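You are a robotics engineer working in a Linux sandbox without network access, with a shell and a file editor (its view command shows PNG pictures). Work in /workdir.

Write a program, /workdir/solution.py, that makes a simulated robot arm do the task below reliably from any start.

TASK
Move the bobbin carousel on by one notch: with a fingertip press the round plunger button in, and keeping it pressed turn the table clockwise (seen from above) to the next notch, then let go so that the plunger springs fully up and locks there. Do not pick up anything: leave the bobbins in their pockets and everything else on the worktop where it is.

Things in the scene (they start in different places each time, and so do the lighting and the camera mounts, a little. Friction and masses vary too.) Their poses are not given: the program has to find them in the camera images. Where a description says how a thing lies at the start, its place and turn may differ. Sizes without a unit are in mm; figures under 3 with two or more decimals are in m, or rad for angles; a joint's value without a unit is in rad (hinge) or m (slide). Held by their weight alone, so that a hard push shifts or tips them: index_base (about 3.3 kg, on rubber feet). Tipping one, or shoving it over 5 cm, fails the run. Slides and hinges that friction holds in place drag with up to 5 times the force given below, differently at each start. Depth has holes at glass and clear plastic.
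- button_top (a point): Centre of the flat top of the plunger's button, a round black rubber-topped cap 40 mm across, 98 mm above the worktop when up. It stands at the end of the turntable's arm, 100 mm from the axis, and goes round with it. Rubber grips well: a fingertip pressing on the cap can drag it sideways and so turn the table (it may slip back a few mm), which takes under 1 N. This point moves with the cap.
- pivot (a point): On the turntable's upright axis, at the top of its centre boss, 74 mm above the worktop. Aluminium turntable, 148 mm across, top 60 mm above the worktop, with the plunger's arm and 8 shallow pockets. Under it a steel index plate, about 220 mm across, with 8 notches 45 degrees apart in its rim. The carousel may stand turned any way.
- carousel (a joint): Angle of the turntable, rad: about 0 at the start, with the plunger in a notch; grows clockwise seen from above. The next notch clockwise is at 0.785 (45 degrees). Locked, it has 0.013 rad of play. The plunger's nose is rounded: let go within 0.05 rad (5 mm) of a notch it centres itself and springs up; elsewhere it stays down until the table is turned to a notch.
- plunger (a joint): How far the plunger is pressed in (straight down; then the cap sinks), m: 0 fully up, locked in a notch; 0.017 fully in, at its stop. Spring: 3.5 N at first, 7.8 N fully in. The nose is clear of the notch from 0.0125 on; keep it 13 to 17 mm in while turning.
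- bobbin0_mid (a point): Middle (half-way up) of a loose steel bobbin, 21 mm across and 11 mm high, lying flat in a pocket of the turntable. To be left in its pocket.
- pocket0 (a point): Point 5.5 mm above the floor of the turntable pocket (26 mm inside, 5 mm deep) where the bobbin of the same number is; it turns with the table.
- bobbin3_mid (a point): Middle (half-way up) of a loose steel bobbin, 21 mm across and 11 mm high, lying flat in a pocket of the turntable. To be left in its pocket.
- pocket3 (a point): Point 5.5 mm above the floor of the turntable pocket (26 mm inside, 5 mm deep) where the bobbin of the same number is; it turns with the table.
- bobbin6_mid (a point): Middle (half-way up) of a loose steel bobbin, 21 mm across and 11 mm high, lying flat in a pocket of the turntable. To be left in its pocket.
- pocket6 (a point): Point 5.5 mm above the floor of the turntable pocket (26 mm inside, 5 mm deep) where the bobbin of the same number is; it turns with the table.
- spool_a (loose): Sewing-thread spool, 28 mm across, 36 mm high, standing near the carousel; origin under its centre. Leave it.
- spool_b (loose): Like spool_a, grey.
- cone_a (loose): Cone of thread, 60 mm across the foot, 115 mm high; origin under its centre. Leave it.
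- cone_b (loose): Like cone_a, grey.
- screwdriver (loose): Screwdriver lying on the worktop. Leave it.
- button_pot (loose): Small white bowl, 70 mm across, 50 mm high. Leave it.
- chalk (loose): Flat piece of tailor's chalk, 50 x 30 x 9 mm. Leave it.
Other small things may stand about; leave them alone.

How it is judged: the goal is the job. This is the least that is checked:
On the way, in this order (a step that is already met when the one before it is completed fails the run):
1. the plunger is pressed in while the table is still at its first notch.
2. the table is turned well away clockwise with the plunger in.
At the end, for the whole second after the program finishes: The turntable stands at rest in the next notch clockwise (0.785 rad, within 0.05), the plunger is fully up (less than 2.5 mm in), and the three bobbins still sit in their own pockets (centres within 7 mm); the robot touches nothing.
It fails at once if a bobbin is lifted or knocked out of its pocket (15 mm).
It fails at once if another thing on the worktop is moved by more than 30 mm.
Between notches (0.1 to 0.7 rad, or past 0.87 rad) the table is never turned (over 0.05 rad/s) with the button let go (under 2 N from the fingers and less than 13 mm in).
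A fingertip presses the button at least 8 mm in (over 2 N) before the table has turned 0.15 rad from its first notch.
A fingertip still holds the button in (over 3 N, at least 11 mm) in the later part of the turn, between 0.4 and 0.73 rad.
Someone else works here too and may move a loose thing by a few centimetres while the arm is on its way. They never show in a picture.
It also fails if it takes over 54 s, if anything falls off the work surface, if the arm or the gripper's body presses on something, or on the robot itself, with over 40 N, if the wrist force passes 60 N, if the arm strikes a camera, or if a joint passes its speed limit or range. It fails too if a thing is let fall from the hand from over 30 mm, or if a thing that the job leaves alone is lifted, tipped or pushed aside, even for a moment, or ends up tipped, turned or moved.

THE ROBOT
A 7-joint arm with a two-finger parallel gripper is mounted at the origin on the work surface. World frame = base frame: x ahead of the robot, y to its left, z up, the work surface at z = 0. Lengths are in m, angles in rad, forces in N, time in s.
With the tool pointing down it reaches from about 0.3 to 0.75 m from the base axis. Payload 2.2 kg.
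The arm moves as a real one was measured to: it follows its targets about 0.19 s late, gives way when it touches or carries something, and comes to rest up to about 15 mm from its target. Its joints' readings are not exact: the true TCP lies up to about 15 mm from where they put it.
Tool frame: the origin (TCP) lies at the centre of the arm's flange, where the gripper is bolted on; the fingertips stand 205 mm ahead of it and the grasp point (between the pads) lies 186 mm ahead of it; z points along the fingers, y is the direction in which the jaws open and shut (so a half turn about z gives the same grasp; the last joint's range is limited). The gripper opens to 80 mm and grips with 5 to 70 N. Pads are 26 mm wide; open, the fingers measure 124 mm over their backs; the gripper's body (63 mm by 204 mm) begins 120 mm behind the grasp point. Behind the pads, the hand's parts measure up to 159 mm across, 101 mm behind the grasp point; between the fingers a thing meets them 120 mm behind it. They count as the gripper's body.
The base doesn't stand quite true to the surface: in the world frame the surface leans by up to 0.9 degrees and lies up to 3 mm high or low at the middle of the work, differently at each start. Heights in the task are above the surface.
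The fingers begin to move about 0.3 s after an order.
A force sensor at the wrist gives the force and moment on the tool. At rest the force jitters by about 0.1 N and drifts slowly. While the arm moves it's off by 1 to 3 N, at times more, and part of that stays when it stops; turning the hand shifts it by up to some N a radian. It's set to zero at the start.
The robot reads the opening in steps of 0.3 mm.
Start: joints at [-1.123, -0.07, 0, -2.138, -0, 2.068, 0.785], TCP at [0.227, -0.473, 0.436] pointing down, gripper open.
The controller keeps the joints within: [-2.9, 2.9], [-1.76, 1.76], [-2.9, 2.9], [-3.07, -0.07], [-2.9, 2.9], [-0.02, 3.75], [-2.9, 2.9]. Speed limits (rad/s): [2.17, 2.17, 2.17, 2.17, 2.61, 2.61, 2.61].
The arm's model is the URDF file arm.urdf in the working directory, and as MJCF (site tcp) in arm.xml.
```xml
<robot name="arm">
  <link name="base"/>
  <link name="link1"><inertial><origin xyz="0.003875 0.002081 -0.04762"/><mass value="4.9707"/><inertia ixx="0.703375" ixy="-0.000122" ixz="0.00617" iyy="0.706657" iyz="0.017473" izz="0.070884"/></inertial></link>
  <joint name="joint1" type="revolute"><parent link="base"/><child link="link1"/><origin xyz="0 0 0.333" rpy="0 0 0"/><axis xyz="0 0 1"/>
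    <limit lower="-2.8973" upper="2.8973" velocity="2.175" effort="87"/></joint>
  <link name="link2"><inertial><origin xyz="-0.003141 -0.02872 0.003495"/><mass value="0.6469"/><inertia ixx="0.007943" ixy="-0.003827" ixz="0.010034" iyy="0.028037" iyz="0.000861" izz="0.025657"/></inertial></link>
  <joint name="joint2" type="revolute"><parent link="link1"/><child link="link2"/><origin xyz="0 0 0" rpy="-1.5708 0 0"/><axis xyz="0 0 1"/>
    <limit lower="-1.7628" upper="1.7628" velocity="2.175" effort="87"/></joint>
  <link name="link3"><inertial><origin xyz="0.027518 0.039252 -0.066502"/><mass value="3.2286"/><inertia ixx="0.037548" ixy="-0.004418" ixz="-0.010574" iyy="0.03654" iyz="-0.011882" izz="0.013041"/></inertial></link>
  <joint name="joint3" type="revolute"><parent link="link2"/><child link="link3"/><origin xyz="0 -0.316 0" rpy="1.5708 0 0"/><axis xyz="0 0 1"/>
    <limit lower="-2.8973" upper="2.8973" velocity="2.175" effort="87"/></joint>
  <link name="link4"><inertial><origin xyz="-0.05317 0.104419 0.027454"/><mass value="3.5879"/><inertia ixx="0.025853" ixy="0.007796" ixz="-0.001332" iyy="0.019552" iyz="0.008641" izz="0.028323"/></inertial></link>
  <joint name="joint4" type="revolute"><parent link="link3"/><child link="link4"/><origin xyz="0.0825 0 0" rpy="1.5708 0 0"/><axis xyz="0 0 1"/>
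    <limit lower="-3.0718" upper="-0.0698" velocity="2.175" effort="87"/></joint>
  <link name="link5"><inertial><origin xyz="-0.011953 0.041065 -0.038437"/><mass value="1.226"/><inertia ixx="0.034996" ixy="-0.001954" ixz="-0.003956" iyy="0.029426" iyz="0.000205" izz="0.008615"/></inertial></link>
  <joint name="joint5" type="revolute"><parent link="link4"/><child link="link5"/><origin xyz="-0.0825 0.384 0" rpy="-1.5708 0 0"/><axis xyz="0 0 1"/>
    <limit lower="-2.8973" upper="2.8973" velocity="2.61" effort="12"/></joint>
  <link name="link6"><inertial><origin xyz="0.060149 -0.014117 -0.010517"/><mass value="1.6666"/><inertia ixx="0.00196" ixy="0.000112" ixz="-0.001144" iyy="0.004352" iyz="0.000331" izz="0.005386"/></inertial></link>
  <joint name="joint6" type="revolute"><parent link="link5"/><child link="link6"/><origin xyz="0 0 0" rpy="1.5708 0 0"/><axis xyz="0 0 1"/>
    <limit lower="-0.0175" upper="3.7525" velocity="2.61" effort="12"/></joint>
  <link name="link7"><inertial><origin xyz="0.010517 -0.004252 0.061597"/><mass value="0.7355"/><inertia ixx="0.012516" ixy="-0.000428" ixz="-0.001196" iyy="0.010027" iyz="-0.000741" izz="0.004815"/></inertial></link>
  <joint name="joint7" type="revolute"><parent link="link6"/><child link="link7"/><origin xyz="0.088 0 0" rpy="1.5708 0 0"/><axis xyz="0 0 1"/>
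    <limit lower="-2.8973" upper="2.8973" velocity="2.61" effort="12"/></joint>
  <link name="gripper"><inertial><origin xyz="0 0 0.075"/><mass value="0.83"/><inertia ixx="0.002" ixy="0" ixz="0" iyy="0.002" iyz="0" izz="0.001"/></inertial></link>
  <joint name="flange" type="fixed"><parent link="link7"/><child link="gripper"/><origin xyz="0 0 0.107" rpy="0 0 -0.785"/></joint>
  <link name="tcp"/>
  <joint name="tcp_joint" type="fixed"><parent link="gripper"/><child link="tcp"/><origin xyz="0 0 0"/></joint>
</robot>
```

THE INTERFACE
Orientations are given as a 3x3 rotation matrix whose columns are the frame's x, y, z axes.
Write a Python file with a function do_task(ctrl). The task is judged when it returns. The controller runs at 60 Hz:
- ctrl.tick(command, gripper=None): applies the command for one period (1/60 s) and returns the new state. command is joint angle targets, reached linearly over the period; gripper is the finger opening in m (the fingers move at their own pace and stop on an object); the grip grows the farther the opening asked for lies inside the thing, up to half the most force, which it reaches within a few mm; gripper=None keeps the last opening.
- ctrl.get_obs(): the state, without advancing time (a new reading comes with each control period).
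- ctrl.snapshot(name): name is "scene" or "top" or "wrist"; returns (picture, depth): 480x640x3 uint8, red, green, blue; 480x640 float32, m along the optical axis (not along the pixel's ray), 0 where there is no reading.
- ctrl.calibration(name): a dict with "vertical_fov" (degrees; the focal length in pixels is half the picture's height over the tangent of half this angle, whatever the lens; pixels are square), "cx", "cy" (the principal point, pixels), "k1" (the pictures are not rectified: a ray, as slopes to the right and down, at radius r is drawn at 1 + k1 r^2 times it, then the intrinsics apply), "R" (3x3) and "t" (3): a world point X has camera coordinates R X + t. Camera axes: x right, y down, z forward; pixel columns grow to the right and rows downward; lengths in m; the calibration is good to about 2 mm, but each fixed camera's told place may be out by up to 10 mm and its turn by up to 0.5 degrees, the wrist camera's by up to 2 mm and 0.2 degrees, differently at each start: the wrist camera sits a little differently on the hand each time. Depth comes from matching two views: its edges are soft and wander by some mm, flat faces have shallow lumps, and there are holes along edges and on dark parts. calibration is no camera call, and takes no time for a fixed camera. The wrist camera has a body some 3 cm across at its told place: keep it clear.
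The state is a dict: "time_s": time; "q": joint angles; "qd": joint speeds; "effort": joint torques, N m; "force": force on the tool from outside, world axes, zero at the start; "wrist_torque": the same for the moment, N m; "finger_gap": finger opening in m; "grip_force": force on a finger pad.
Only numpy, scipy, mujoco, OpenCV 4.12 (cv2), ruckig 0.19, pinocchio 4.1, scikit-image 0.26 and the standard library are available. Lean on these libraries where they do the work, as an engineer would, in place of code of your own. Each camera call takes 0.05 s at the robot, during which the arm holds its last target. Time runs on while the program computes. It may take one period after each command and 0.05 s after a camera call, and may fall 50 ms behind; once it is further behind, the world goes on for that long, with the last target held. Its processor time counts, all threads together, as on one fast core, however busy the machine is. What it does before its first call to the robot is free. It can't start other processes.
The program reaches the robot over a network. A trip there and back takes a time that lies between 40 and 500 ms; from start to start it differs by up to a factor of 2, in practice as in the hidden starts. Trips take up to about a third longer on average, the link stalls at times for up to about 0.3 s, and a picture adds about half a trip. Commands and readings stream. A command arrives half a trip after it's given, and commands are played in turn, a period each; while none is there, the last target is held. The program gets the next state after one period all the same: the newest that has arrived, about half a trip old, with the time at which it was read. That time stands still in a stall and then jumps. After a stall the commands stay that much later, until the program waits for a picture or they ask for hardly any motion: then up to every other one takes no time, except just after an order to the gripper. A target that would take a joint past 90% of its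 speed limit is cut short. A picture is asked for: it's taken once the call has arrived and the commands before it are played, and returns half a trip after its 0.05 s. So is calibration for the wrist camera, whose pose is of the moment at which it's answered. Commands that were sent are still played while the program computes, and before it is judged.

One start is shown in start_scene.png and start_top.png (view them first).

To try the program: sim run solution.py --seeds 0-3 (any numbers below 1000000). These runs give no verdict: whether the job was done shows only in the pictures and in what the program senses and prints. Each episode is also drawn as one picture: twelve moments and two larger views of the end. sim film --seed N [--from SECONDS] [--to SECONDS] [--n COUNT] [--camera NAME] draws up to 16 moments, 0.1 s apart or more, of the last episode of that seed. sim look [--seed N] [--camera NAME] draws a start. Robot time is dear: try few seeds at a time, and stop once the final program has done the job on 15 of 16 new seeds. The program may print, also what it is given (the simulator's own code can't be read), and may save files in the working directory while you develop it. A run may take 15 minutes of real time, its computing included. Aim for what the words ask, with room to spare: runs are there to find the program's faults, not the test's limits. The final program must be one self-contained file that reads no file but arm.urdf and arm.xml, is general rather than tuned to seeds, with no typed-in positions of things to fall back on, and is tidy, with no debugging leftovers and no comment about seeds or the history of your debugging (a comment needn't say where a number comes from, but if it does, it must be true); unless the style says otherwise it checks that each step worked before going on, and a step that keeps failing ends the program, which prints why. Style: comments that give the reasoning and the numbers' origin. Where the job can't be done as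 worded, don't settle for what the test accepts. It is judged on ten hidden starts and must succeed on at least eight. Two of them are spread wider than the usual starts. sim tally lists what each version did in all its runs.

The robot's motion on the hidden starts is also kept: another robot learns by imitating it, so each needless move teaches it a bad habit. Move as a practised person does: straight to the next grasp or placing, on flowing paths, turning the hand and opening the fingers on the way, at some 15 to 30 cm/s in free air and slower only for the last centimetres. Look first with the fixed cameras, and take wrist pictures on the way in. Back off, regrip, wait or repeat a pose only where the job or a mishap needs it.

View /workdir/start_scene.png

View /workdir/start_top.png

```bash
cd /workdir; ls -la; cat arm.xml; sim --help; nproc
```

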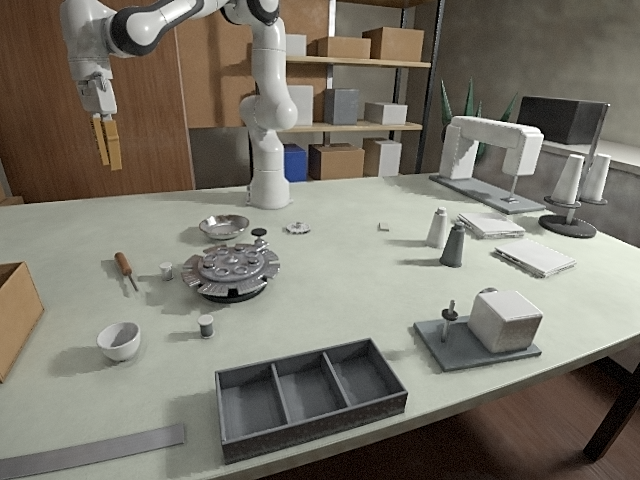

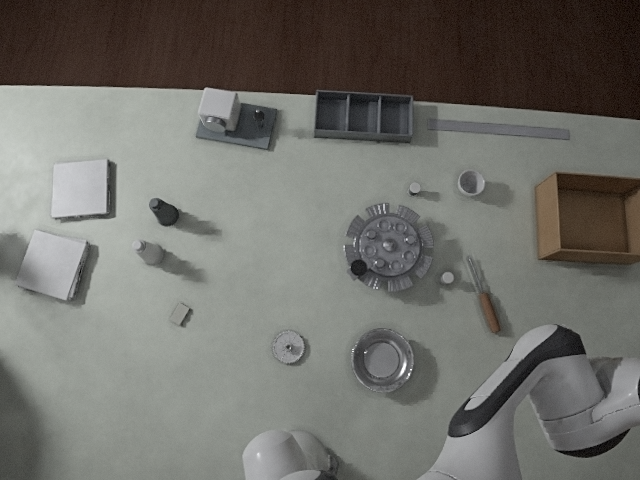

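```text
total 848
drwxr-xr-x  3 agent agent   4096 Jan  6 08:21 .
drwxr-xr-x 23 root  root    4096 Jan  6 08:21 ..
-rw-r--r--  1 agent agent   3563 Jan  1  1970 arm.urdf
-rw-r--r--  1 agent agent   2533 Jan  1  1970 arm.xml
drwxr-xr-x  2 agent agent   4096 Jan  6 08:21 pics
-rw-r--r--  1 agent agent 442622 Jan  1  1970 start_scene.png
-rw-r--r--  1 agent agent 400199 Jan  1  1970 start_top.png
<mujoco model="arm">
  <compiler angle="radian" eulerseq="XYZ"/>
  <worldbody>
    <body name="link1" pos="0 0 0.333" euler="0 0 0">
      <joint name="joint1" axis="0 0 1" range="-2.8973 2.8973" armature="0.254"/>
      <inertial pos="0.003875 0.002081 -0.04762" mass="4.9707" fullinertia="0.703375 0.706657 0.070884 -0.000122 0.00617 0.017473"/>
      <body name="link2" pos="0 0 0" euler="-1.5708 0 0">
        <joint name="joint2" axis="0 0 1" range="-1.7628 1.7628" armature="0.169"/>
        <inertial pos="-0.003141 -0.02872 0.003495" mass="0.6469" fullinertia="0.007943 0.028037 0.025657 -0.003827 0.010034 0.000861"/>
        <body name="link3" pos="0 -0.316 0" euler="1.5708 0 0">
          <joint name="joint3" axis="0 0 1" range="-2.8973 2.8973" armature="0.118"/>
          <inertial pos="0.027518 0.039252 -0.066502" mass="3.2286" fullinertia="0.037548 0.03654 0.013041 -0.004418 -0.010574 -0.011882"/>
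          <body name="link4" pos="0.0825 0 0" euler="1.5708 0 0">
            <joint name="joint4" axis="0 0 1" range="-3.0718 -0.0698" armature="0.106"/>
            <inertial pos="-0.05317 0.104419 0.027454" mass="3.5879" fullinertia="0.025853 0.019552 0.028323 0.007796 -0.001332 0.008641"/>
            <body name="link5" pos="-0.0825 0.384 0" euler="-1.5708 0 0">
              <joint name="joint5" axis="0 0 1" range="-2.8973 2.8973" armature="0.0643"/>
              <inertial pos="-0.011953 0.041065 -0.038437" mass="1.226" fullinertia="0.034996 0.029426 0.008615 -0.001954 -0.003956 0.000205"/>
              <body name="link6" pos="0 0 0" euler="1.5708 0 0">
                <joint name="joint6" axis="0 0 1" range="-0.0175 3.7525" armature="0.0464"/>
                <inertial pos="0.060149 -0.014117 -0.010517" mass="1.6666" fullinertia="0.00196 0.004352 0.005386 0.000112 -0.001144 0.000331"/>
                <body name="link7" pos="0.088 0 0" euler="1.5708 0 0">
                  <joint name="joint7" axis="0 0 1" range="-2.8973 2.8973" armature="0.0324"/>
                  <inertial pos="0.010517 -0.004252 0.061597" mass="0.7355" fullinertia="0.012516 0.010027 0.004815 -0.000428 -0.001196 -0.000741"/>
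                  <body name="gripper" pos="0 0 0.107" euler="0 0 -0.785">
                    <inertial pos="0 0 0.075" mass="0.83" diaginertia="0.002 0.002 0.001"/>
                    <site name="tcp" pos="0 0 0"/>
                  </body>
                </body>
              </body>
            </body>
          </body>
        </body>
      </body>
    </body>
  </worldbody>
</mujoco>usage: sim [-h] {run,look,film,tally} ...

positional arguments:
  {run,look,film,tally}

options:
  -h, --help            show this help message and exit
4
```

```bash
cd /workdir; sim run --help; sim look --help; sim film --help; mkdir -p dev; cat > dev/grab.py <<'E'
import numpy as np, pickle, time
def do_task(ctrl):
    out={}
    out['obs']=ctrl.get_obs()
    for n in ['top','scene','wrist']:
        out[n]=ctrl.snapshot(n); out[n+'_cal']=ctrl.calibration(n)
        print(n,ctrl.get_obs()['time_s'],out[n+'_cal'])
    print(out['obs'])
    pickle.dump(out,open('dev/grab_%d.pkl'%int(time.time()*1000%1e9),'wb'))
E
sim run dev/grab.py --seeds 0-5; ls dev pics
```

```text
usage: sim run [-h] [--seeds SEEDS] [--film] program

positional arguments:
  program

options:
  -h, --help     show this help message and exit
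  --seeds SEEDS
  --film
usage: sim look [-h] [--seed SEED] [--camera CAMERA]

options:
  -h, --help       show this help message and exit
  --seed SEED
  --camera CAMERA
usage: sim film [-h] [--seed SEED] [--from START] [--to STOP] [--n N]
                [--camera CAMERA]

options:
  -h, --help       show this help message and exit
  --seed SEED
  --from START
  --to STOP
  --n N
  --camera CAMERA
seed 0: ran (2.21 s)
  peaks (forces smoothed over 0.04 s; joint_speed as a share of its limit): {'wrist_N': 0.06, 'joint_speed': 0.0}
  printed:
    top 0.175 {'vertical_fov': 51.932229008258574, 'cx': 316.17485443002835, 'cy': 239.1520981240046, 'k1': -0.10560640356767506, 'R': array([[-0.02754644, -0.99956148, -0.01086498],
           [-0.97594241,  0.02924403, -0.21605831],
           [ 0.2162813 ,  0.00465196, -0.97632001]]), 't': array([-0.00546526,  0.52700818,  1.11672232])}
    scene 0.4083 {'vertical_fov': 71.44134394613911, 'cx': 310.7457777141854, 'cy': 234.11404089398926, 'k1': -0.0637118121814289, 'R': array([[ 0.32044733,  0.9471539 ,  0.01459453],
           [ 0.43963341, -0.13505717, -0.88796511],
           [-0.83906852,  0.29096229, -0.45967921]]), 't': array([-0.15695996, -0.14715366,  1.26302488])}
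    wrist 0.8333 {'vertical_fov': 48.799699199695844, 'cx': 314.2544518134104, 'cy': 237.63643716234742, 'k1': -0.10322202104459821, 'R': array([[-9.01610166e-01, -4.32549465e-01,  2.64231824e-04],
           [-4.19862888e-01,  8.75312681e-01,  2.39880939e-01],
           [-1.03991657e-01,  2.16168152e-01, -9.70802279e-01]]), 't': array([-0.01289489,  0.47704093,  0.54735571])}
    {'time_s': 0.0, 'q': array([-1.12300538e+00, -7.09966786e-02,  1.01527083e-05, -2.13985327e+00,
           -4.67304292e-08,  2.06795730e+00,  7.85009852e-01]), 'qd': array([-9.98632295e-04, -2.80258835e-04, -9.48117084e-04,  2.60459252e-04,
            6.86770277e-04,  1.13574537e-03,  5.36489792e-06]), 'effort': array([ -0.09669971, -27.58103651,  -0.17260437,  22.817131  ,
             0.56111319,   2.44232138,   0.05583723]), 'force': array([0., 0., 0.]), 'wrist_torque': array([-0.00321296, -0.00207826, -0.0048328 ]), 'grip_force': 0.0, 'finger_gap': 0.080543}
seed 1: ran (2.18 s)
  peaks (forces smoothed over 0.04 s; joint_speed as a share of its limit): {'wrist_N': 0.07, 'joint_speed': 0.0}
  printed:
    top 0.175 {'vertical_fov': 51.932229008258574, 'cx': 316.17485443002835, 'cy': 239.1520981240046, 'k1': -0.10560640356767506, 'R': array([[-0.03916182, -0.99917183, -0.01104589],
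           [-0.97639719,  0.04061428, -0.2121297 ],
           [ 0.21240264,  0.00247779, -0.97717909]]), 't': array([0.02095414, 0.51821677, 1.13816452])}
    scene 0.4167 {'vertical_fov': 71.44134394613911, 'cx': 310.7457777141854, 'cy': 234.11404089398926, 'k1': -0.0637118121814289, 'R': array([[ 0.35360241,  0.93538009,  0.00542331],
           [ 0.39017257, -0.14222285, -0.90969117],
           [-0.85013569,  0.32378502, -0.41525   ]]), 't': array([-0.18254116, -0.13336124,  1.25580042])}
    wrist 0.8167 {'vertical_fov': 48.799699199695844, 'cx': 314.2544518134104, 'cy': 237.63643716234742, 'k1': -0.10322202104459821, 'R': array([[-9.01610031e-01, -4.32549746e-01,  2.64222120e-04],
           [-4.19863139e-01,  8.75312499e-01,  2.39881166e-01],
           [-1.03991814e-01,  2.16168328e-01, -9.70802223e-01]]), 't': array([-0.01289698,  0.47703952,  0.54735632])}
    {'time_s': 0.0, 'q': array([-1.12299891e+00, -7.09937352e-02,  1.28946476e-06, -2.13986182e+00,
            1.73674025e-06,  2.06797271e+00,  7.84997368e-01]), 'qd': array([-0.0006983 , -0.0001578 ,  0.0012103 ,  0.00108205,  0.00061559,
            0.00054991,  0.00047544]), 'effort': array([  0.3248032 , -27.65467843,   0.27249013,  22.80014193,
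             0.57320048,   2.43648116,   0.05475226]), 'force': array([0., 0., 0.]), 'wrist_torque': array([ 0.00476906, -0.01091138,  0.00322824]), 'grip_force': 0.0, 'finger_gap': 0.080543}
seed 2: ran (2.34 s)
  peaks (forces smoothed over 0.04 s; joint_speed as a share of its limit): {'wrist_N': 0.06, 'joint_speed': 0.0}
  printed:
    top 0.2583 {'vertical_fov': 51.932229008258574, 'cx': 316.17485443002835, 'cy': 239.1520981240046, 'k1': -0.10560640356767506, 'R': array([[-0.1001179 , -0.9949337 , -0.00912948],
           [-0.9693843 ,  0.09960636, -0.22443854],
           [ 0.22421083, -0.01362034, -0.97444548]]), 't': array([0.03573149, 0.5293514 , 1.13794588])}
    scene 0.525 {'vertical_fov': 71.44134394613911, 'cx': 310.7457777141854, 'cy': 234.11404089398926, 'k1': -0.0637118121814289, 'R': array([[ 0.30264002,  0.95307531, -0.00751504],
           [ 0.43160404, -0.14407327, -0.89048349],
           [-0.84978054,  0.26625242, -0.45495349]]), 't': array([-0.13810345, -0.16242074,  1.27046516])}
    wrist 0.9667 {'vertical_fov': 48.799699199695844, 'cx': 314.2544518134104, 'cy': 237.63643716234742, 'k1': -0.10322202104459821, 'R': array([[-9.01610097e-01, -4.32549608e-01,  2.64244750e-04],
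           [-4.19863005e-01,  8.75312576e-01,  2.39881119e-01],
           [-1.03991781e-01,  2.16168293e-01, -9.70802235e-01]]), 't': array([-0.01289999,  0.47704097,  0.54735688])}
    {'time_s': 0.0, 'q': array([-1.12299043e+00, -7.09899994e-02,  5.48010704e-06, -2.13985318e+00,
           -5.23995761e-06,  2.06797884e+00,  7.85001496e-01]), 'qd': array([ 4.02071794e-04,  1.01619206e-04,  3.45659213e-05, -7.82977938e-04,
            6.86116827e-04, -4.17218298e-04, -1.78045721e-04]), 'effort': array([ -0.19558844, -27.56436328,  -0.28054285,  22.82065132,
             0.56006891,   2.44400054,   0.05194851]), 'force': array([0., 0., 0.]), 'wrist_torque': array([ 0.00120107,  0.00626606, -0.00341273]), 'grip_force': 0.0, 'finger_gap': 0.080543}
seed 3: ran (2.31 s)
  peaks (forces smoothed over 0.04 s; joint_speed as a share of its limit): {'wrist_N': 0.09, 'joint_speed': 0.0}
  printed:
    top 0.2 {'vertical_fov': 51.932229008258574, 'cx': 316.17485443002835, 'cy': 239.1520981240046, 'k1': -0.10560640356767506, 'R': array([[ 0.0232378 , -0.99970107, -0.0076008 ],
           [-0.97852228, -0.0211865 , -0.20504945],
           [ 0.20482712,  0.01220245, -0.9787221 ]]), 't': array([-0.00745649,  0.50416035,  1.14424273])}
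    scene 0.4583 {'vertical_fov': 71.44134394613911, 'cx': 310.7457777141854, 'cy': 234.11404089398926, 'k1': -0.0637118121814289, 'R': array([[ 0.31702822,  0.94841488,  0.00152395],
           [ 0.44631833, -0.14777339, -0.88258879],
           [-0.83683514,  0.28048572, -0.47014328]]), 't': array([-0.14739666, -0.17550611,  1.26859601])}
    wrist 0.9333 {'vertical_fov': 48.799699199695844, 'cx': 314.2544518134104, 'cy': 237.63643716234742, 'k1': -0.10322202104459821, 'R': array([[-9.01602980e-01, -4.32564442e-01,  2.65379060e-04],
           [-4.19877014e-01,  8.75305481e-01,  2.39882487e-01],
           [-1.03996922e-01,  2.16167339e-01, -9.70801896e-01]]), 't': array([-0.01289666,  0.47703619,  0.54735712])}
    {'time_s': 0.0, 'q': array([-1.12299645e+00, -7.10019036e-02,  1.56981765e-05, -2.13986180e+00,
            1.03456870e-05,  2.06796622e+00,  7.85003511e-01]), 'qd': array([-5.98719785e-05,  1.14325221e-03, -5.10044439e-04,  3.11707109e-05,
            3.80826777e-04, -1.23279930e-03, -5.27352930e-04]), 'effort': array([ -0.41533631, -27.84428055,  -0.51716974,  22.73819983,
             0.55109337,   2.42223861,   0.05805201]), 'force': array([0., 0., 0.]), 'wrist_torque': array([-0.00317401, -0.00441245, -0.00674741]), 'grip_force': 0.0, 'finger_gap': 0.080543}
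seed 4: ran (2.67 s)
  peaks (forces smoothed over 0.04 s; joint_speed as a share of its limit): {'wrist_N': 0.07, 'joint_speed': 0.0}
  printed:
    top 0.2833 {'vertical_fov': 51.932229008258574, 'cx': 316.17485443002835, 'cy': 239.1520981240046, 'k1': -0.10560640356767506, 'R': array([[ 0.0815357 , -0.99665694,  0.00518415],
           [-0.97293427, -0.08072123, -0.21652481],
           [ 0.21621942,  0.01261066, -0.97626335]]), 't': array([-0.04209519,  0.51979249,  1.14052806])}
    scene 0.7 {'vertical_fov': 71.44134394613911, 'cx': 310.7457777141854, 'cy': 234.11404089398926, 'k1': -0.0637118121814289, 'R': array([[ 0.31394058,  0.94931073, -0.01582596],
           [ 0.39604998, -0.14608801, -0.90653335],
           [-0.86289381,  0.27832973, -0.42183744]]), 't': array([-0.16386546, -0.10950742,  1.2740536 ])}
    wrist 1.2583 {'vertical_fov': 48.799699199695844, 'cx': 314.2544518134104, 'cy': 237.63643716234742, 'k1': -0.10322202104459821, 'R': array([[-9.01610169e-01, -4.32549457e-01,  2.64186156e-04],
           [-4.19862803e-01,  8.75312500e-01,  2.39881752e-01],
           [-1.03991967e-01,  2.16168905e-01, -9.70802078e-01]]), 't': array([-0.01289682,  0.47703813,  0.54735676])}
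    {'time_s': 0.0, 'q': array([-1.12299757e+00, -7.09968490e-02,  3.68545897e-06, -2.13985410e+00,
            3.04841285e-06,  2.06796732e+00,  7.84989720e-01]), 'qd': array([-2.04109315e-04, -7.63873664e-04, -9.30339724e-04, -2.24464031e-04,
            2.30790943e-04,  7.31439277e-04, -7.80724749e-06]), 'effort': array([  0.26052457, -27.74648569,   0.19814879,  22.77403563,
             0.5664371 ,   2.43331491,   0.05004488]), 'force': array([0., 0., 0.]), 'wrist_torque': array([ 0.01253275, -0.00900154,  0.01345874]), 'grip_force': 0.0, 'finger_gap': 0.080543}
seed 5: ran (2.65 s)
  peaks (forces smoothed over 0.04 s; joint_speed as a share of its limit): {'wrist_N': 0.05, 'joint_speed': 0.0}
  printed:
    top 0.4083 {'vertical_fov': 51.932229008258574, 'cx': 316.17485443002835, 'cy': 239.1520981240046, 'k1': -0.10560640356767506, 'R': array([[-0.10593997, -0.99424818, -0.01572506],
           [-0.97121399,  0.10685282, -0.21289873],
           [ 0.21335444, -0.00728208, -0.97694772]]), 't': array([0.03786268, 0.51308228, 1.1252234 ])}
    scene 0.7417 {'vertical_fov': 71.44134394613911, 'cx': 310.7457777141854, 'cy': 234.11404089398926, 'k1': -0.0637118121814289, 'R': array([[ 0.32450542,  0.94544489,  0.0288129 ],
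           [ 0.4236964 , -0.11805611, -0.89807801],
           [-0.84568173,  0.30363911, -0.43889144]]), 't': array([-0.15979166, -0.14308167,  1.26586055])}
    wrist 1.25 {'vertical_fov': 48.799699199695844, 'cx': 314.2544518134104, 'cy': 237.63643716234742, 'k1': -0.10322202104459821, 'R': array([[-9.01610076e-01, -4.32549651e-01,  2.64298076e-04],
           [-4.19862919e-01,  8.75312321e-01,  2.39882199e-01],
           [-1.03992305e-01,  2.16169239e-01, -9.70801968e-01]]), 't': array([-0.01289873,  0.47704155,  0.54735683])}
    {'time_s': 0.0, 'q': array([-1.12299613e+00, -7.09929933e-02,  1.86281386e-06, -2.13986033e+00,
            4.21621750e-06,  2.06796150e+00,  7.84987914e-01]), 'qd': array([-0.00056203, -0.00039265, -0.00013653, -0.00014186,  0.00033116,
           -0.00125152, -0.0005236 ]), 'effort': array([ -0.15357323, -27.47575007,  -0.23459242,  22.83990216,
             0.55962121,   2.45082236,   0.05740799]), 'force': array([0., 0., 0.]), 'wrist_torque': array([-0.00105916,  0.00283504,  0.0045446 ]), 'grip_force': 0.0, 'finger_gap': 0.080543}
6 run
dev:
grab.py
grab_223735365.pkl
grab_223735445.pkl
grab_223735476.pkl
grab_223735495.pkl
grab_223739926.pkl
grab_223740271.pkl

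pics:
```

```bash
cd /workdir; cat > dev/v.py <<'E'
import numpy as np,pickle,glob,cv2
def cloud(d,c):
    f=240/np.tan(np.radians(c['vertical_fov'])/2)
    u,v=np.meshgrid(np.arange(640.),np.arange(480.))
    xd=(u-c['cx'])/f;yd=(v-c['cy'])/f;x,y=xd.copy(),yd.copy()
    for i in range(10):
        s=1+c['k1']*(x*x+y*y);x=xd/s;y=yd/s
    P=np.stack([x*d,y*d,d],-1)
    return (P-c['t'])@c['R']
if __name__=='__main__':
  rows=[];full=[]
  for f in sorted(glob.glob('dev/grab_*.pkl')):
    o=pickle.load(open(f,'rb'))
    im,d=o['top'];P=cloud(d,o['top_cal'])
    h=np.clip((P[...,2]+.01)/.13*255,0,255).astype('u1');h=cv2.applyColorMap(h,cv2.COLORMAP_TURBO);h[d==0]=0
    full.append(np.hstack([im[...,::-1],h,o['scene'][0][...,::-1]]))
  cv2.imwrite('dev/a.png',np.vstack(full[:3]));cv2.imwrite('dev/b.png',np.vstack(full[3:]))
  im,d=o['wrist'];P=cloud(d,o['wrist_cal'])
  h=cv2.applyColorMap(np.clip(d/.6*255,0,255).astype('u1'),cv2.COLORMAP_TURBO)
  cv2.imwrite('dev/w.png',np.hstack([im[...,::-1],h]))
E
python3 dev/v.py
```

View /workdir/dev/a.png

View /workdir/dev/b.png

View /workdir/dev/w.png

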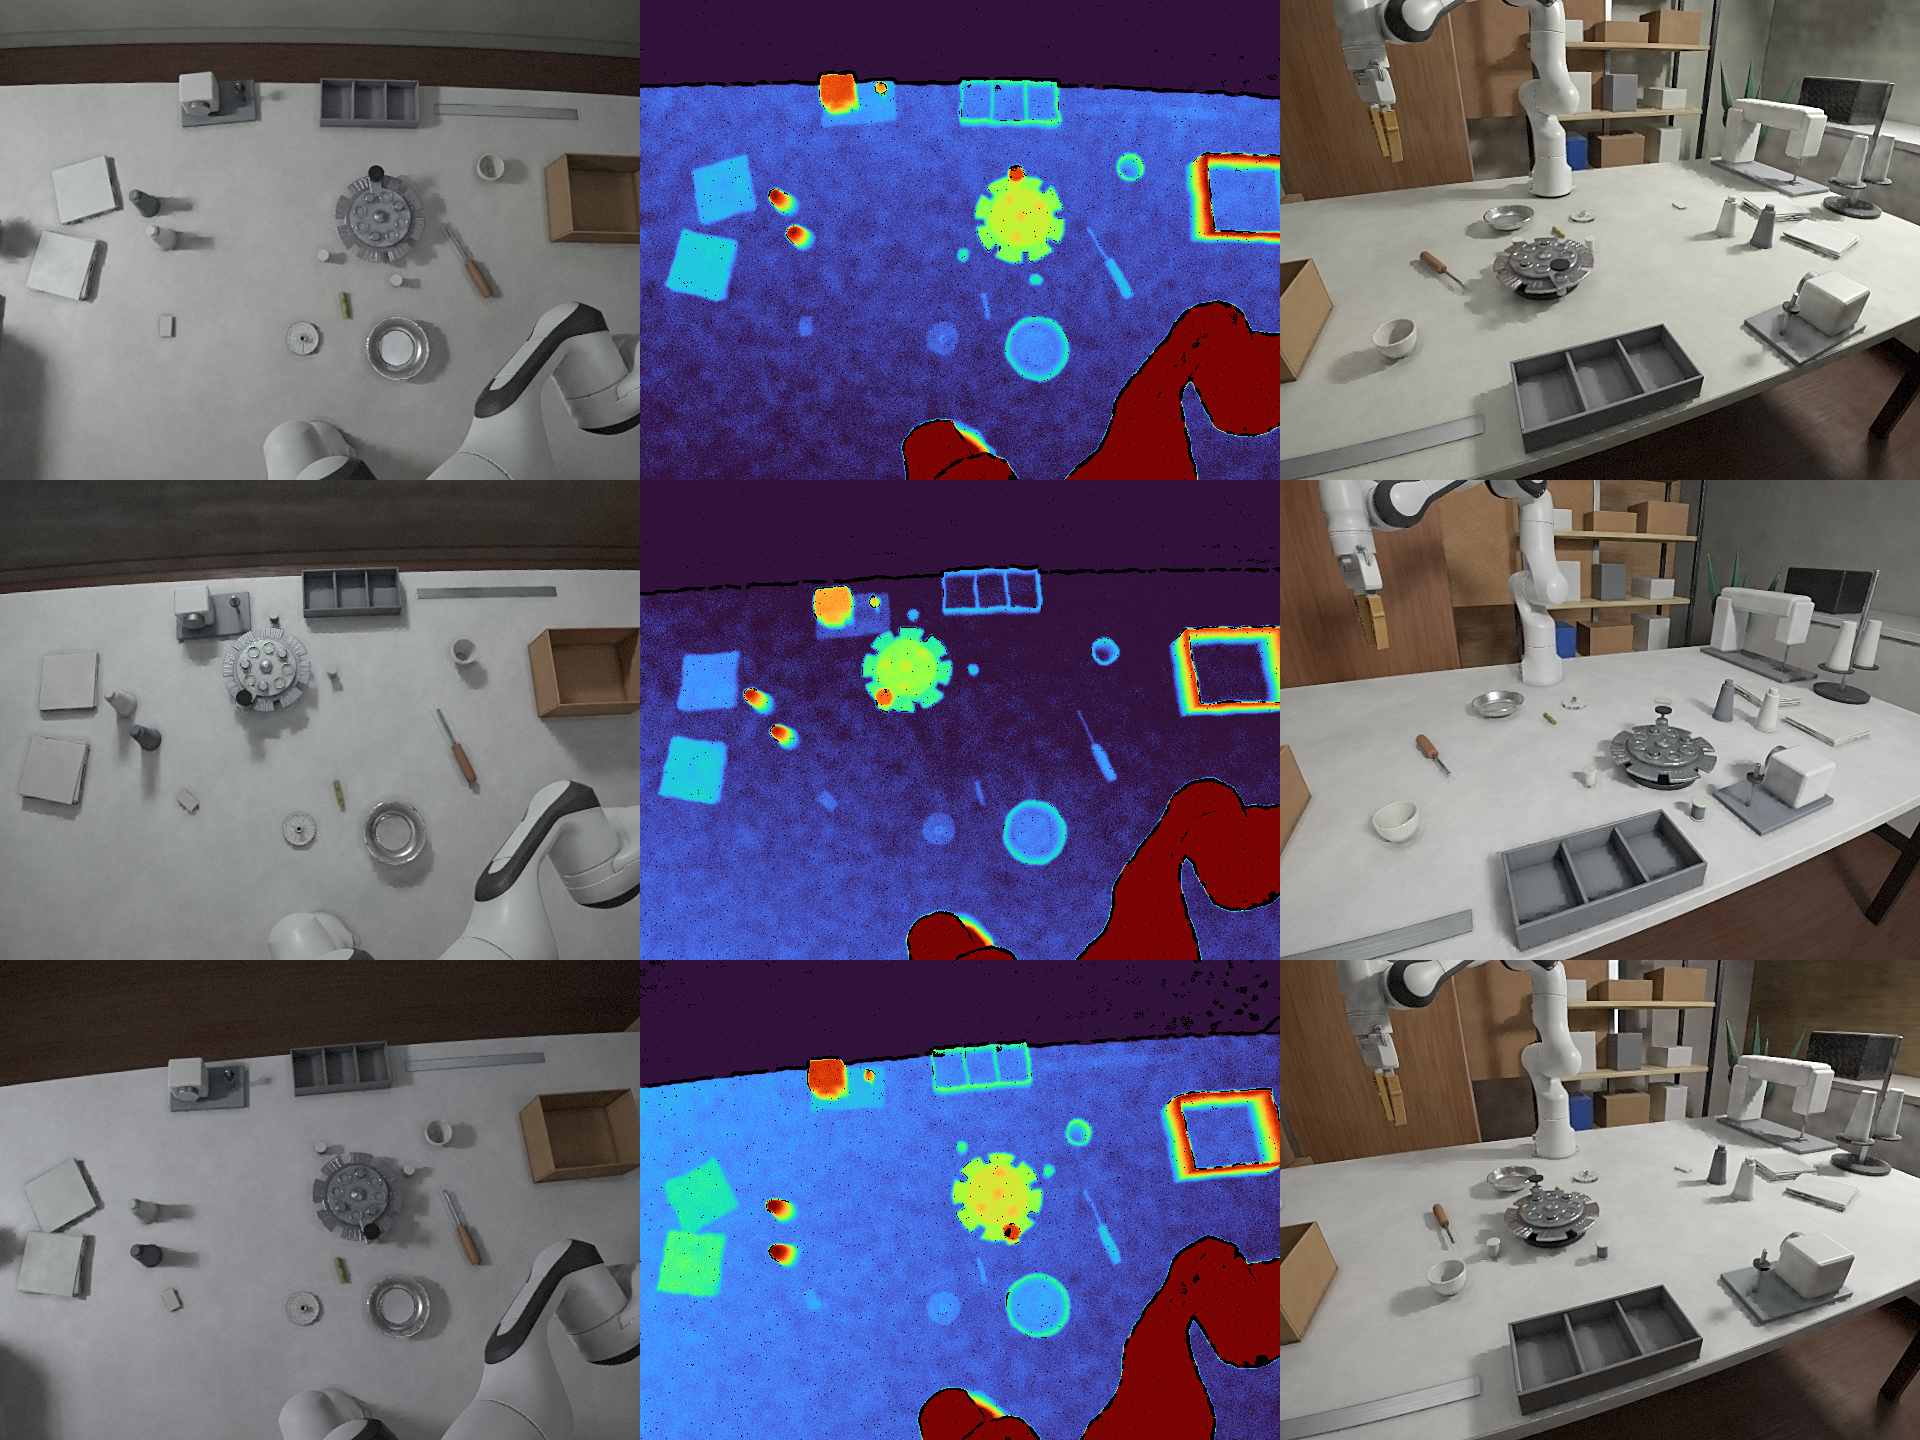

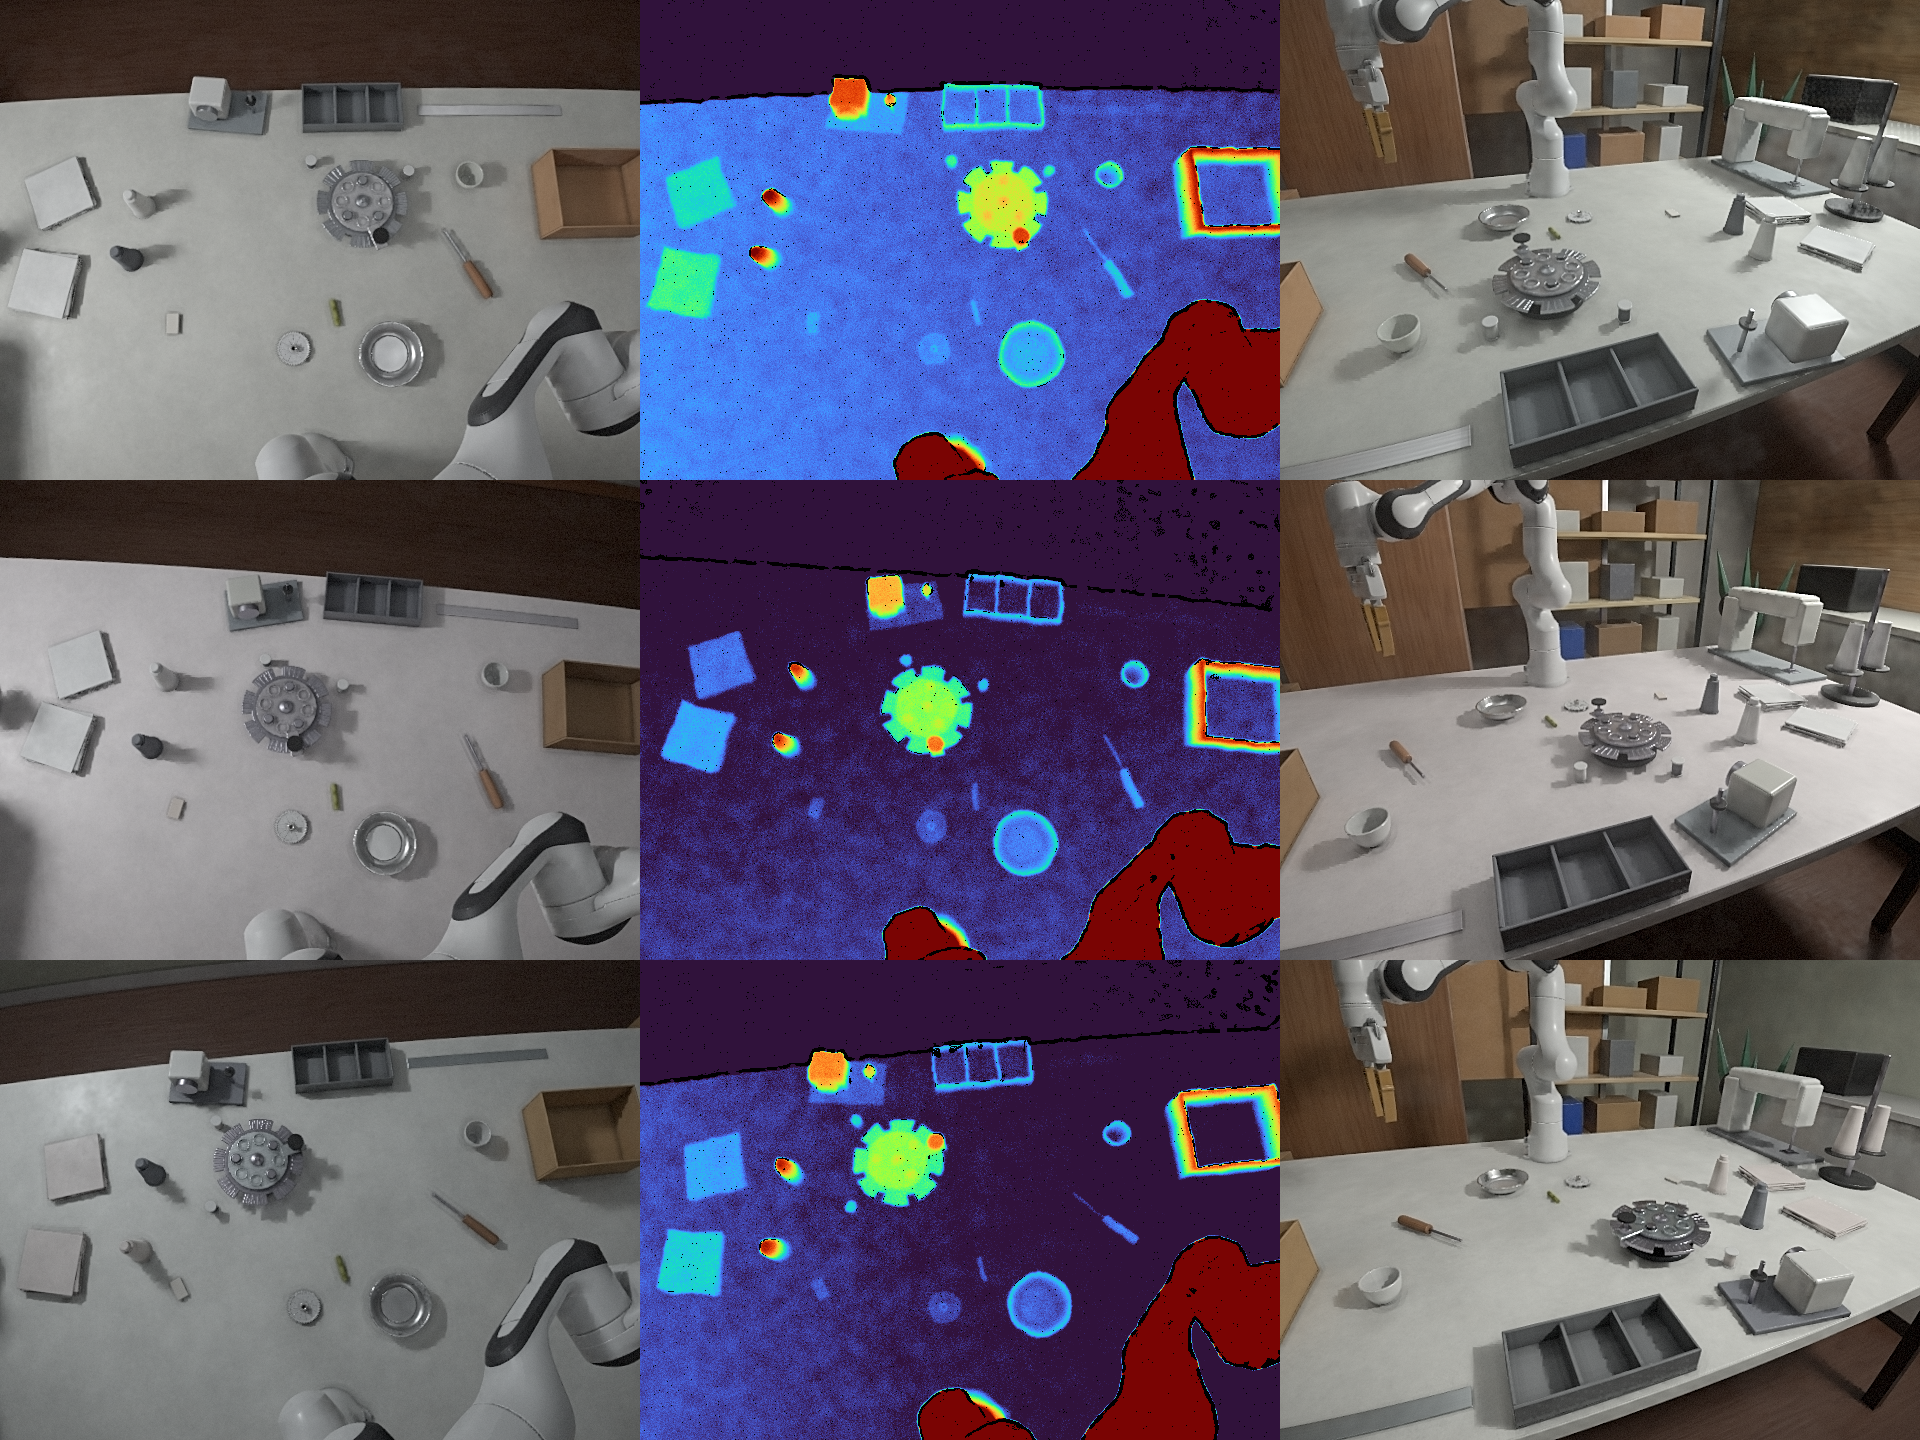

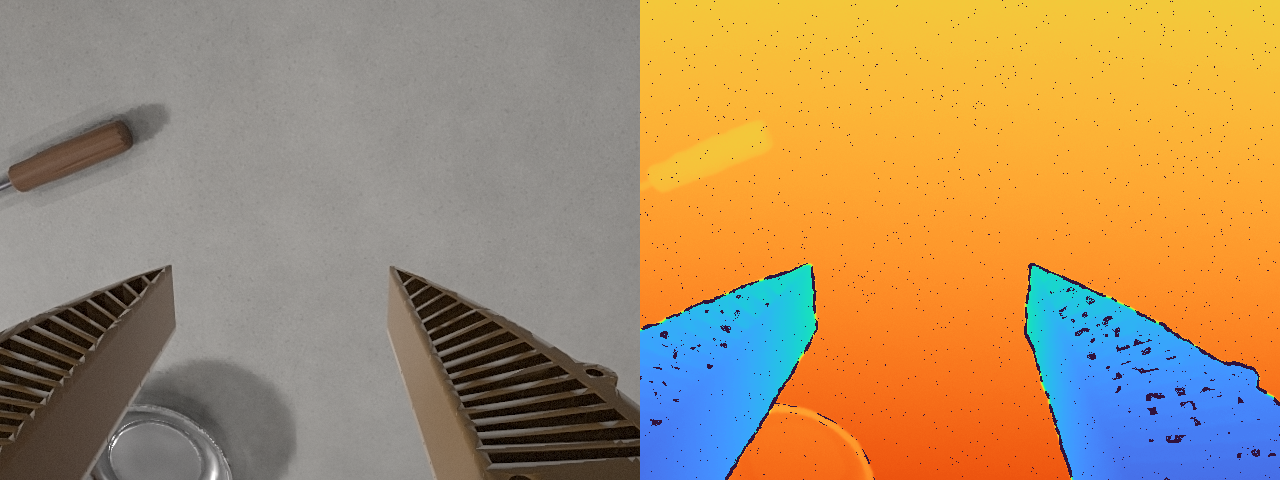

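```bash
cd /workdir; cat > dev/exp1.py <<'E'
import numpy as np, pickle, time, cv2, mujoco
from scipy.spatial.transform import Rotation as Rot
M=mujoco.MjModel.from_xml_path('arm.xml');D=mujoco.MjData(M)
def fk(q):
    D.qpos[:]=q;mujoco.mj_kinematics(M,D);R=D.site_xmat[0].reshape(3,3).copy();return D.site_xpos[0]+.205*R[:,2],R
def ik(p,R,q):
    q=q.copy()
    for i in range(20):
        pp,RR=fk(q);e=np.r_[p-pp,Rot.from_matrix(R@RR.T).as_rotvec()]
        if np.abs(e).max()<1e-6:break
        mujoco.mj_comPos(M,D);Jp=np.zeros((3,7));Jr=np.zeros((3,7));mujoco.mj_jac(M,D,Jp,Jr,pp,M.nbody-1)
        J=np.vstack([Jp,Jr]);q+=J.T@np.linalg.solve(J@J.T+1e-6*np.eye(6),e)
    return q
def Rz(y):return np.array([[np.cos(y),np.sin(y),0],[np.sin(y),-np.cos(y),0],[0,0,-1]])
def cloud(d,c):
    f=240/np.tan(np.radians(c['vertical_fov'])/2)
    u,v=np.meshgrid(np.arange(640.),np.arange(480.))
    xd=(u-c['cx'])/f;yd=(v-c['cy'])/f;x,y=xd.copy(),yd.copy()
    for i in range(5):
        s=1+c['k1']*(x*x+y*y);x=xd/s;y=yd/s
    return (np.stack([x*d,y*d,d],-1)-c['t'])@c['R']
def coarse(d,c):
    P=cloud(d,c)[d>0]
    T=P[(abs(P[:,2])<.03)&(P[:,0]>.2)&(P[:,0]<.8)&(abs(P[:,1])<.5)][::20]
    k=np.ones(len(T),bool)
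    for th in (.01,.005,.004):
        A=np.c_[T[:,:2],np.ones(len(T))];w=np.linalg.lstsq(A[k],T[k,2],rcond=None)[0];k=abs(A@w-T[:,2])<th
    h=P[:,2]-P[:,:2]@w[:2]-w[2]
    Q=P[(h>.04)&(h<.08)];G=np.zeros((250,350),'f4')
    i=((Q[:,0])/.004).astype(int);j=((Q[:,1]+.7)/.004).astype(int);ok=(i>0)&(i<250)&(j>0)&(j<350);G[i[ok],j[ok]]=1
    r=np.hypot(*np.mgrid[-35:36,-35:36])*.004;K=(r<.108)*1.-((r>.116)&(r<.14))
    S=cv2.filter2D(G,-1,K.astype('f4'));i,j=np.unravel_index(S.argmax(),S.shape);c=np.array([i*.004+.002,j*.004-.698])
    r=np.hypot(*(P[:,:2]-c).T);B=P[(abs(r-.1)<.03)&(h>.087)&(h<.11)];b=np.median(B,0)
    return c,b,w
def do_task(ctrl):
    log=[];pics={}
    o=ctrl.get_obs();q=o['q'].copy()
    def snap(n,k):
        s=ctrl.snapshot(n);o1=ctrl.get_obs();c=ctrl.calibration(n);pics[k]=(s,c,o1,ctrl.get_obs());return s,c
    (im,d),cal=snap('top','top');c,b,w=coarse(d,cal);print(c,b,w)
    st={'q':q}
    p,R=fk(q);st['p']=p;st['y']=np.arctan2(R[1,0],R[0,0])
    def go(f,T):
        n=int(T*60)
        for i in range(1,n+1):
            s=i/n;s=s**3*(10-15*s+6*s*s);p,y=f(s);st['q']=ik(p,Rz(y),st['q']);o=ctrl.tick(st['q'],0.0)
            log.append((o,st['q'],p,y))
        st['p']=p;st['y']=y
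    def line(p1,y1,T):
        p0,y0=st['p'],st['y'];go(lambda s:(p0+(p1-p0)*s,y0+(y1-y0)*s),T)
    y=st['y']+1.1
    hov=b+[0,0,.08];line(hov,y,3);line(hov,y,.6);(im,d),cal=snap('wrist','hover')
    P=cloud(d,cal);m=(d>0)&(np.hypot(P[...,0]-b[0],P[...,1]-b[1])<.045)&(abs(P[...,2]-b[2])<.03)&(im.max(-1)<70)
    z=np.percentile(P[m][:,2],70);m&=abs(P[...,2]-z)<.006;b2=np.median(P[m],0);print(b2,m.sum())
    err=fk(ctrl.get_obs()['q'])[0]-hov;print('err',err)
    c=c+(b2-b)[:2]
    p=b2-err+[0,0,.015];line(p,y,1);line(p,y,.6);snap('wrist','near');f0=ctrl.get_obs()['force']
    while (ctrl.get_obs()['force']-f0)[2]<11 and p[2]>b2[2]-.06:
        p=p-[0,0,.015/60];line(p,y,1.01/60)
    line(p,y,.8);snap('wrist','pressed')
    cc=np.r_[c-err[:2],0];p0=p
    go(lambda s:(cc+Rot.from_euler('z',-s*np.pi/4).apply(p0-cc),y-s*np.pi/4),2.5)
    p,y=st['p'],st['y'];line(p,y,1);snap('wrist','turned')
    line(p+[0,0,.05],y,1.5);line(st['p'],y,.5);snap('wrist','up')
    pickle.dump((log,pics,c,b2),open('dev/exp_%d.pkl'%int(time.time()*1000%1e9),'wb'))
E
sim run dev/exp1.py --seeds 0-1; ls dev pics
```

```text
seed 0: ran (18.99 s, 0.11 s of it while the program computed)
  peaks (forces smoothed over 0.04 s; joint_speed as a share of its limit): {'wrist_N': 20.42, 'joint_speed': 0.26}
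  printed:
    [ 0.614 -0.134] [ 0.52230133 -0.16853702  0.09970842] [-0.00294988  0.00916543  0.00671381]
    [ 0.51905452 -0.17986077  0.10732938] 4396
    err [-0.00867279  0.00245611 -0.00049457]
seed 1: ran (19.07 s)
  peaks (forces smoothed over 0.04 s; joint_speed as a share of its limit): {'wrist_N': 14.82, 'joint_speed': 0.33}
  printed:
    [0.658 0.122] [0.57238289 0.17145893 0.08983443] [-1.51698603e-02  6.50030141e-03  3.93026603e-05]
    [0.58647411 0.15087789 0.1044499 ] 4821
    err [-0.00274274 -0.00238916 -0.00223786]
seed 0 drawn, picture: /workdir/pics/film_8_0.png
seed 1 drawn, picture: /workdir/pics/film_8_1.png
2 run
dev:
a.png
b.png
exp1.py
exp_223825314.pkl
exp_223825733.pkl
grab.py
grab_223735365.pkl
grab_223735445.pkl
grab_223735476.pkl
grab_223735495.pkl
grab_223739926.pkl
grab_223740271.pkl
v.py
w.png

pics:
film_8_0.png
film_8_1.png
```

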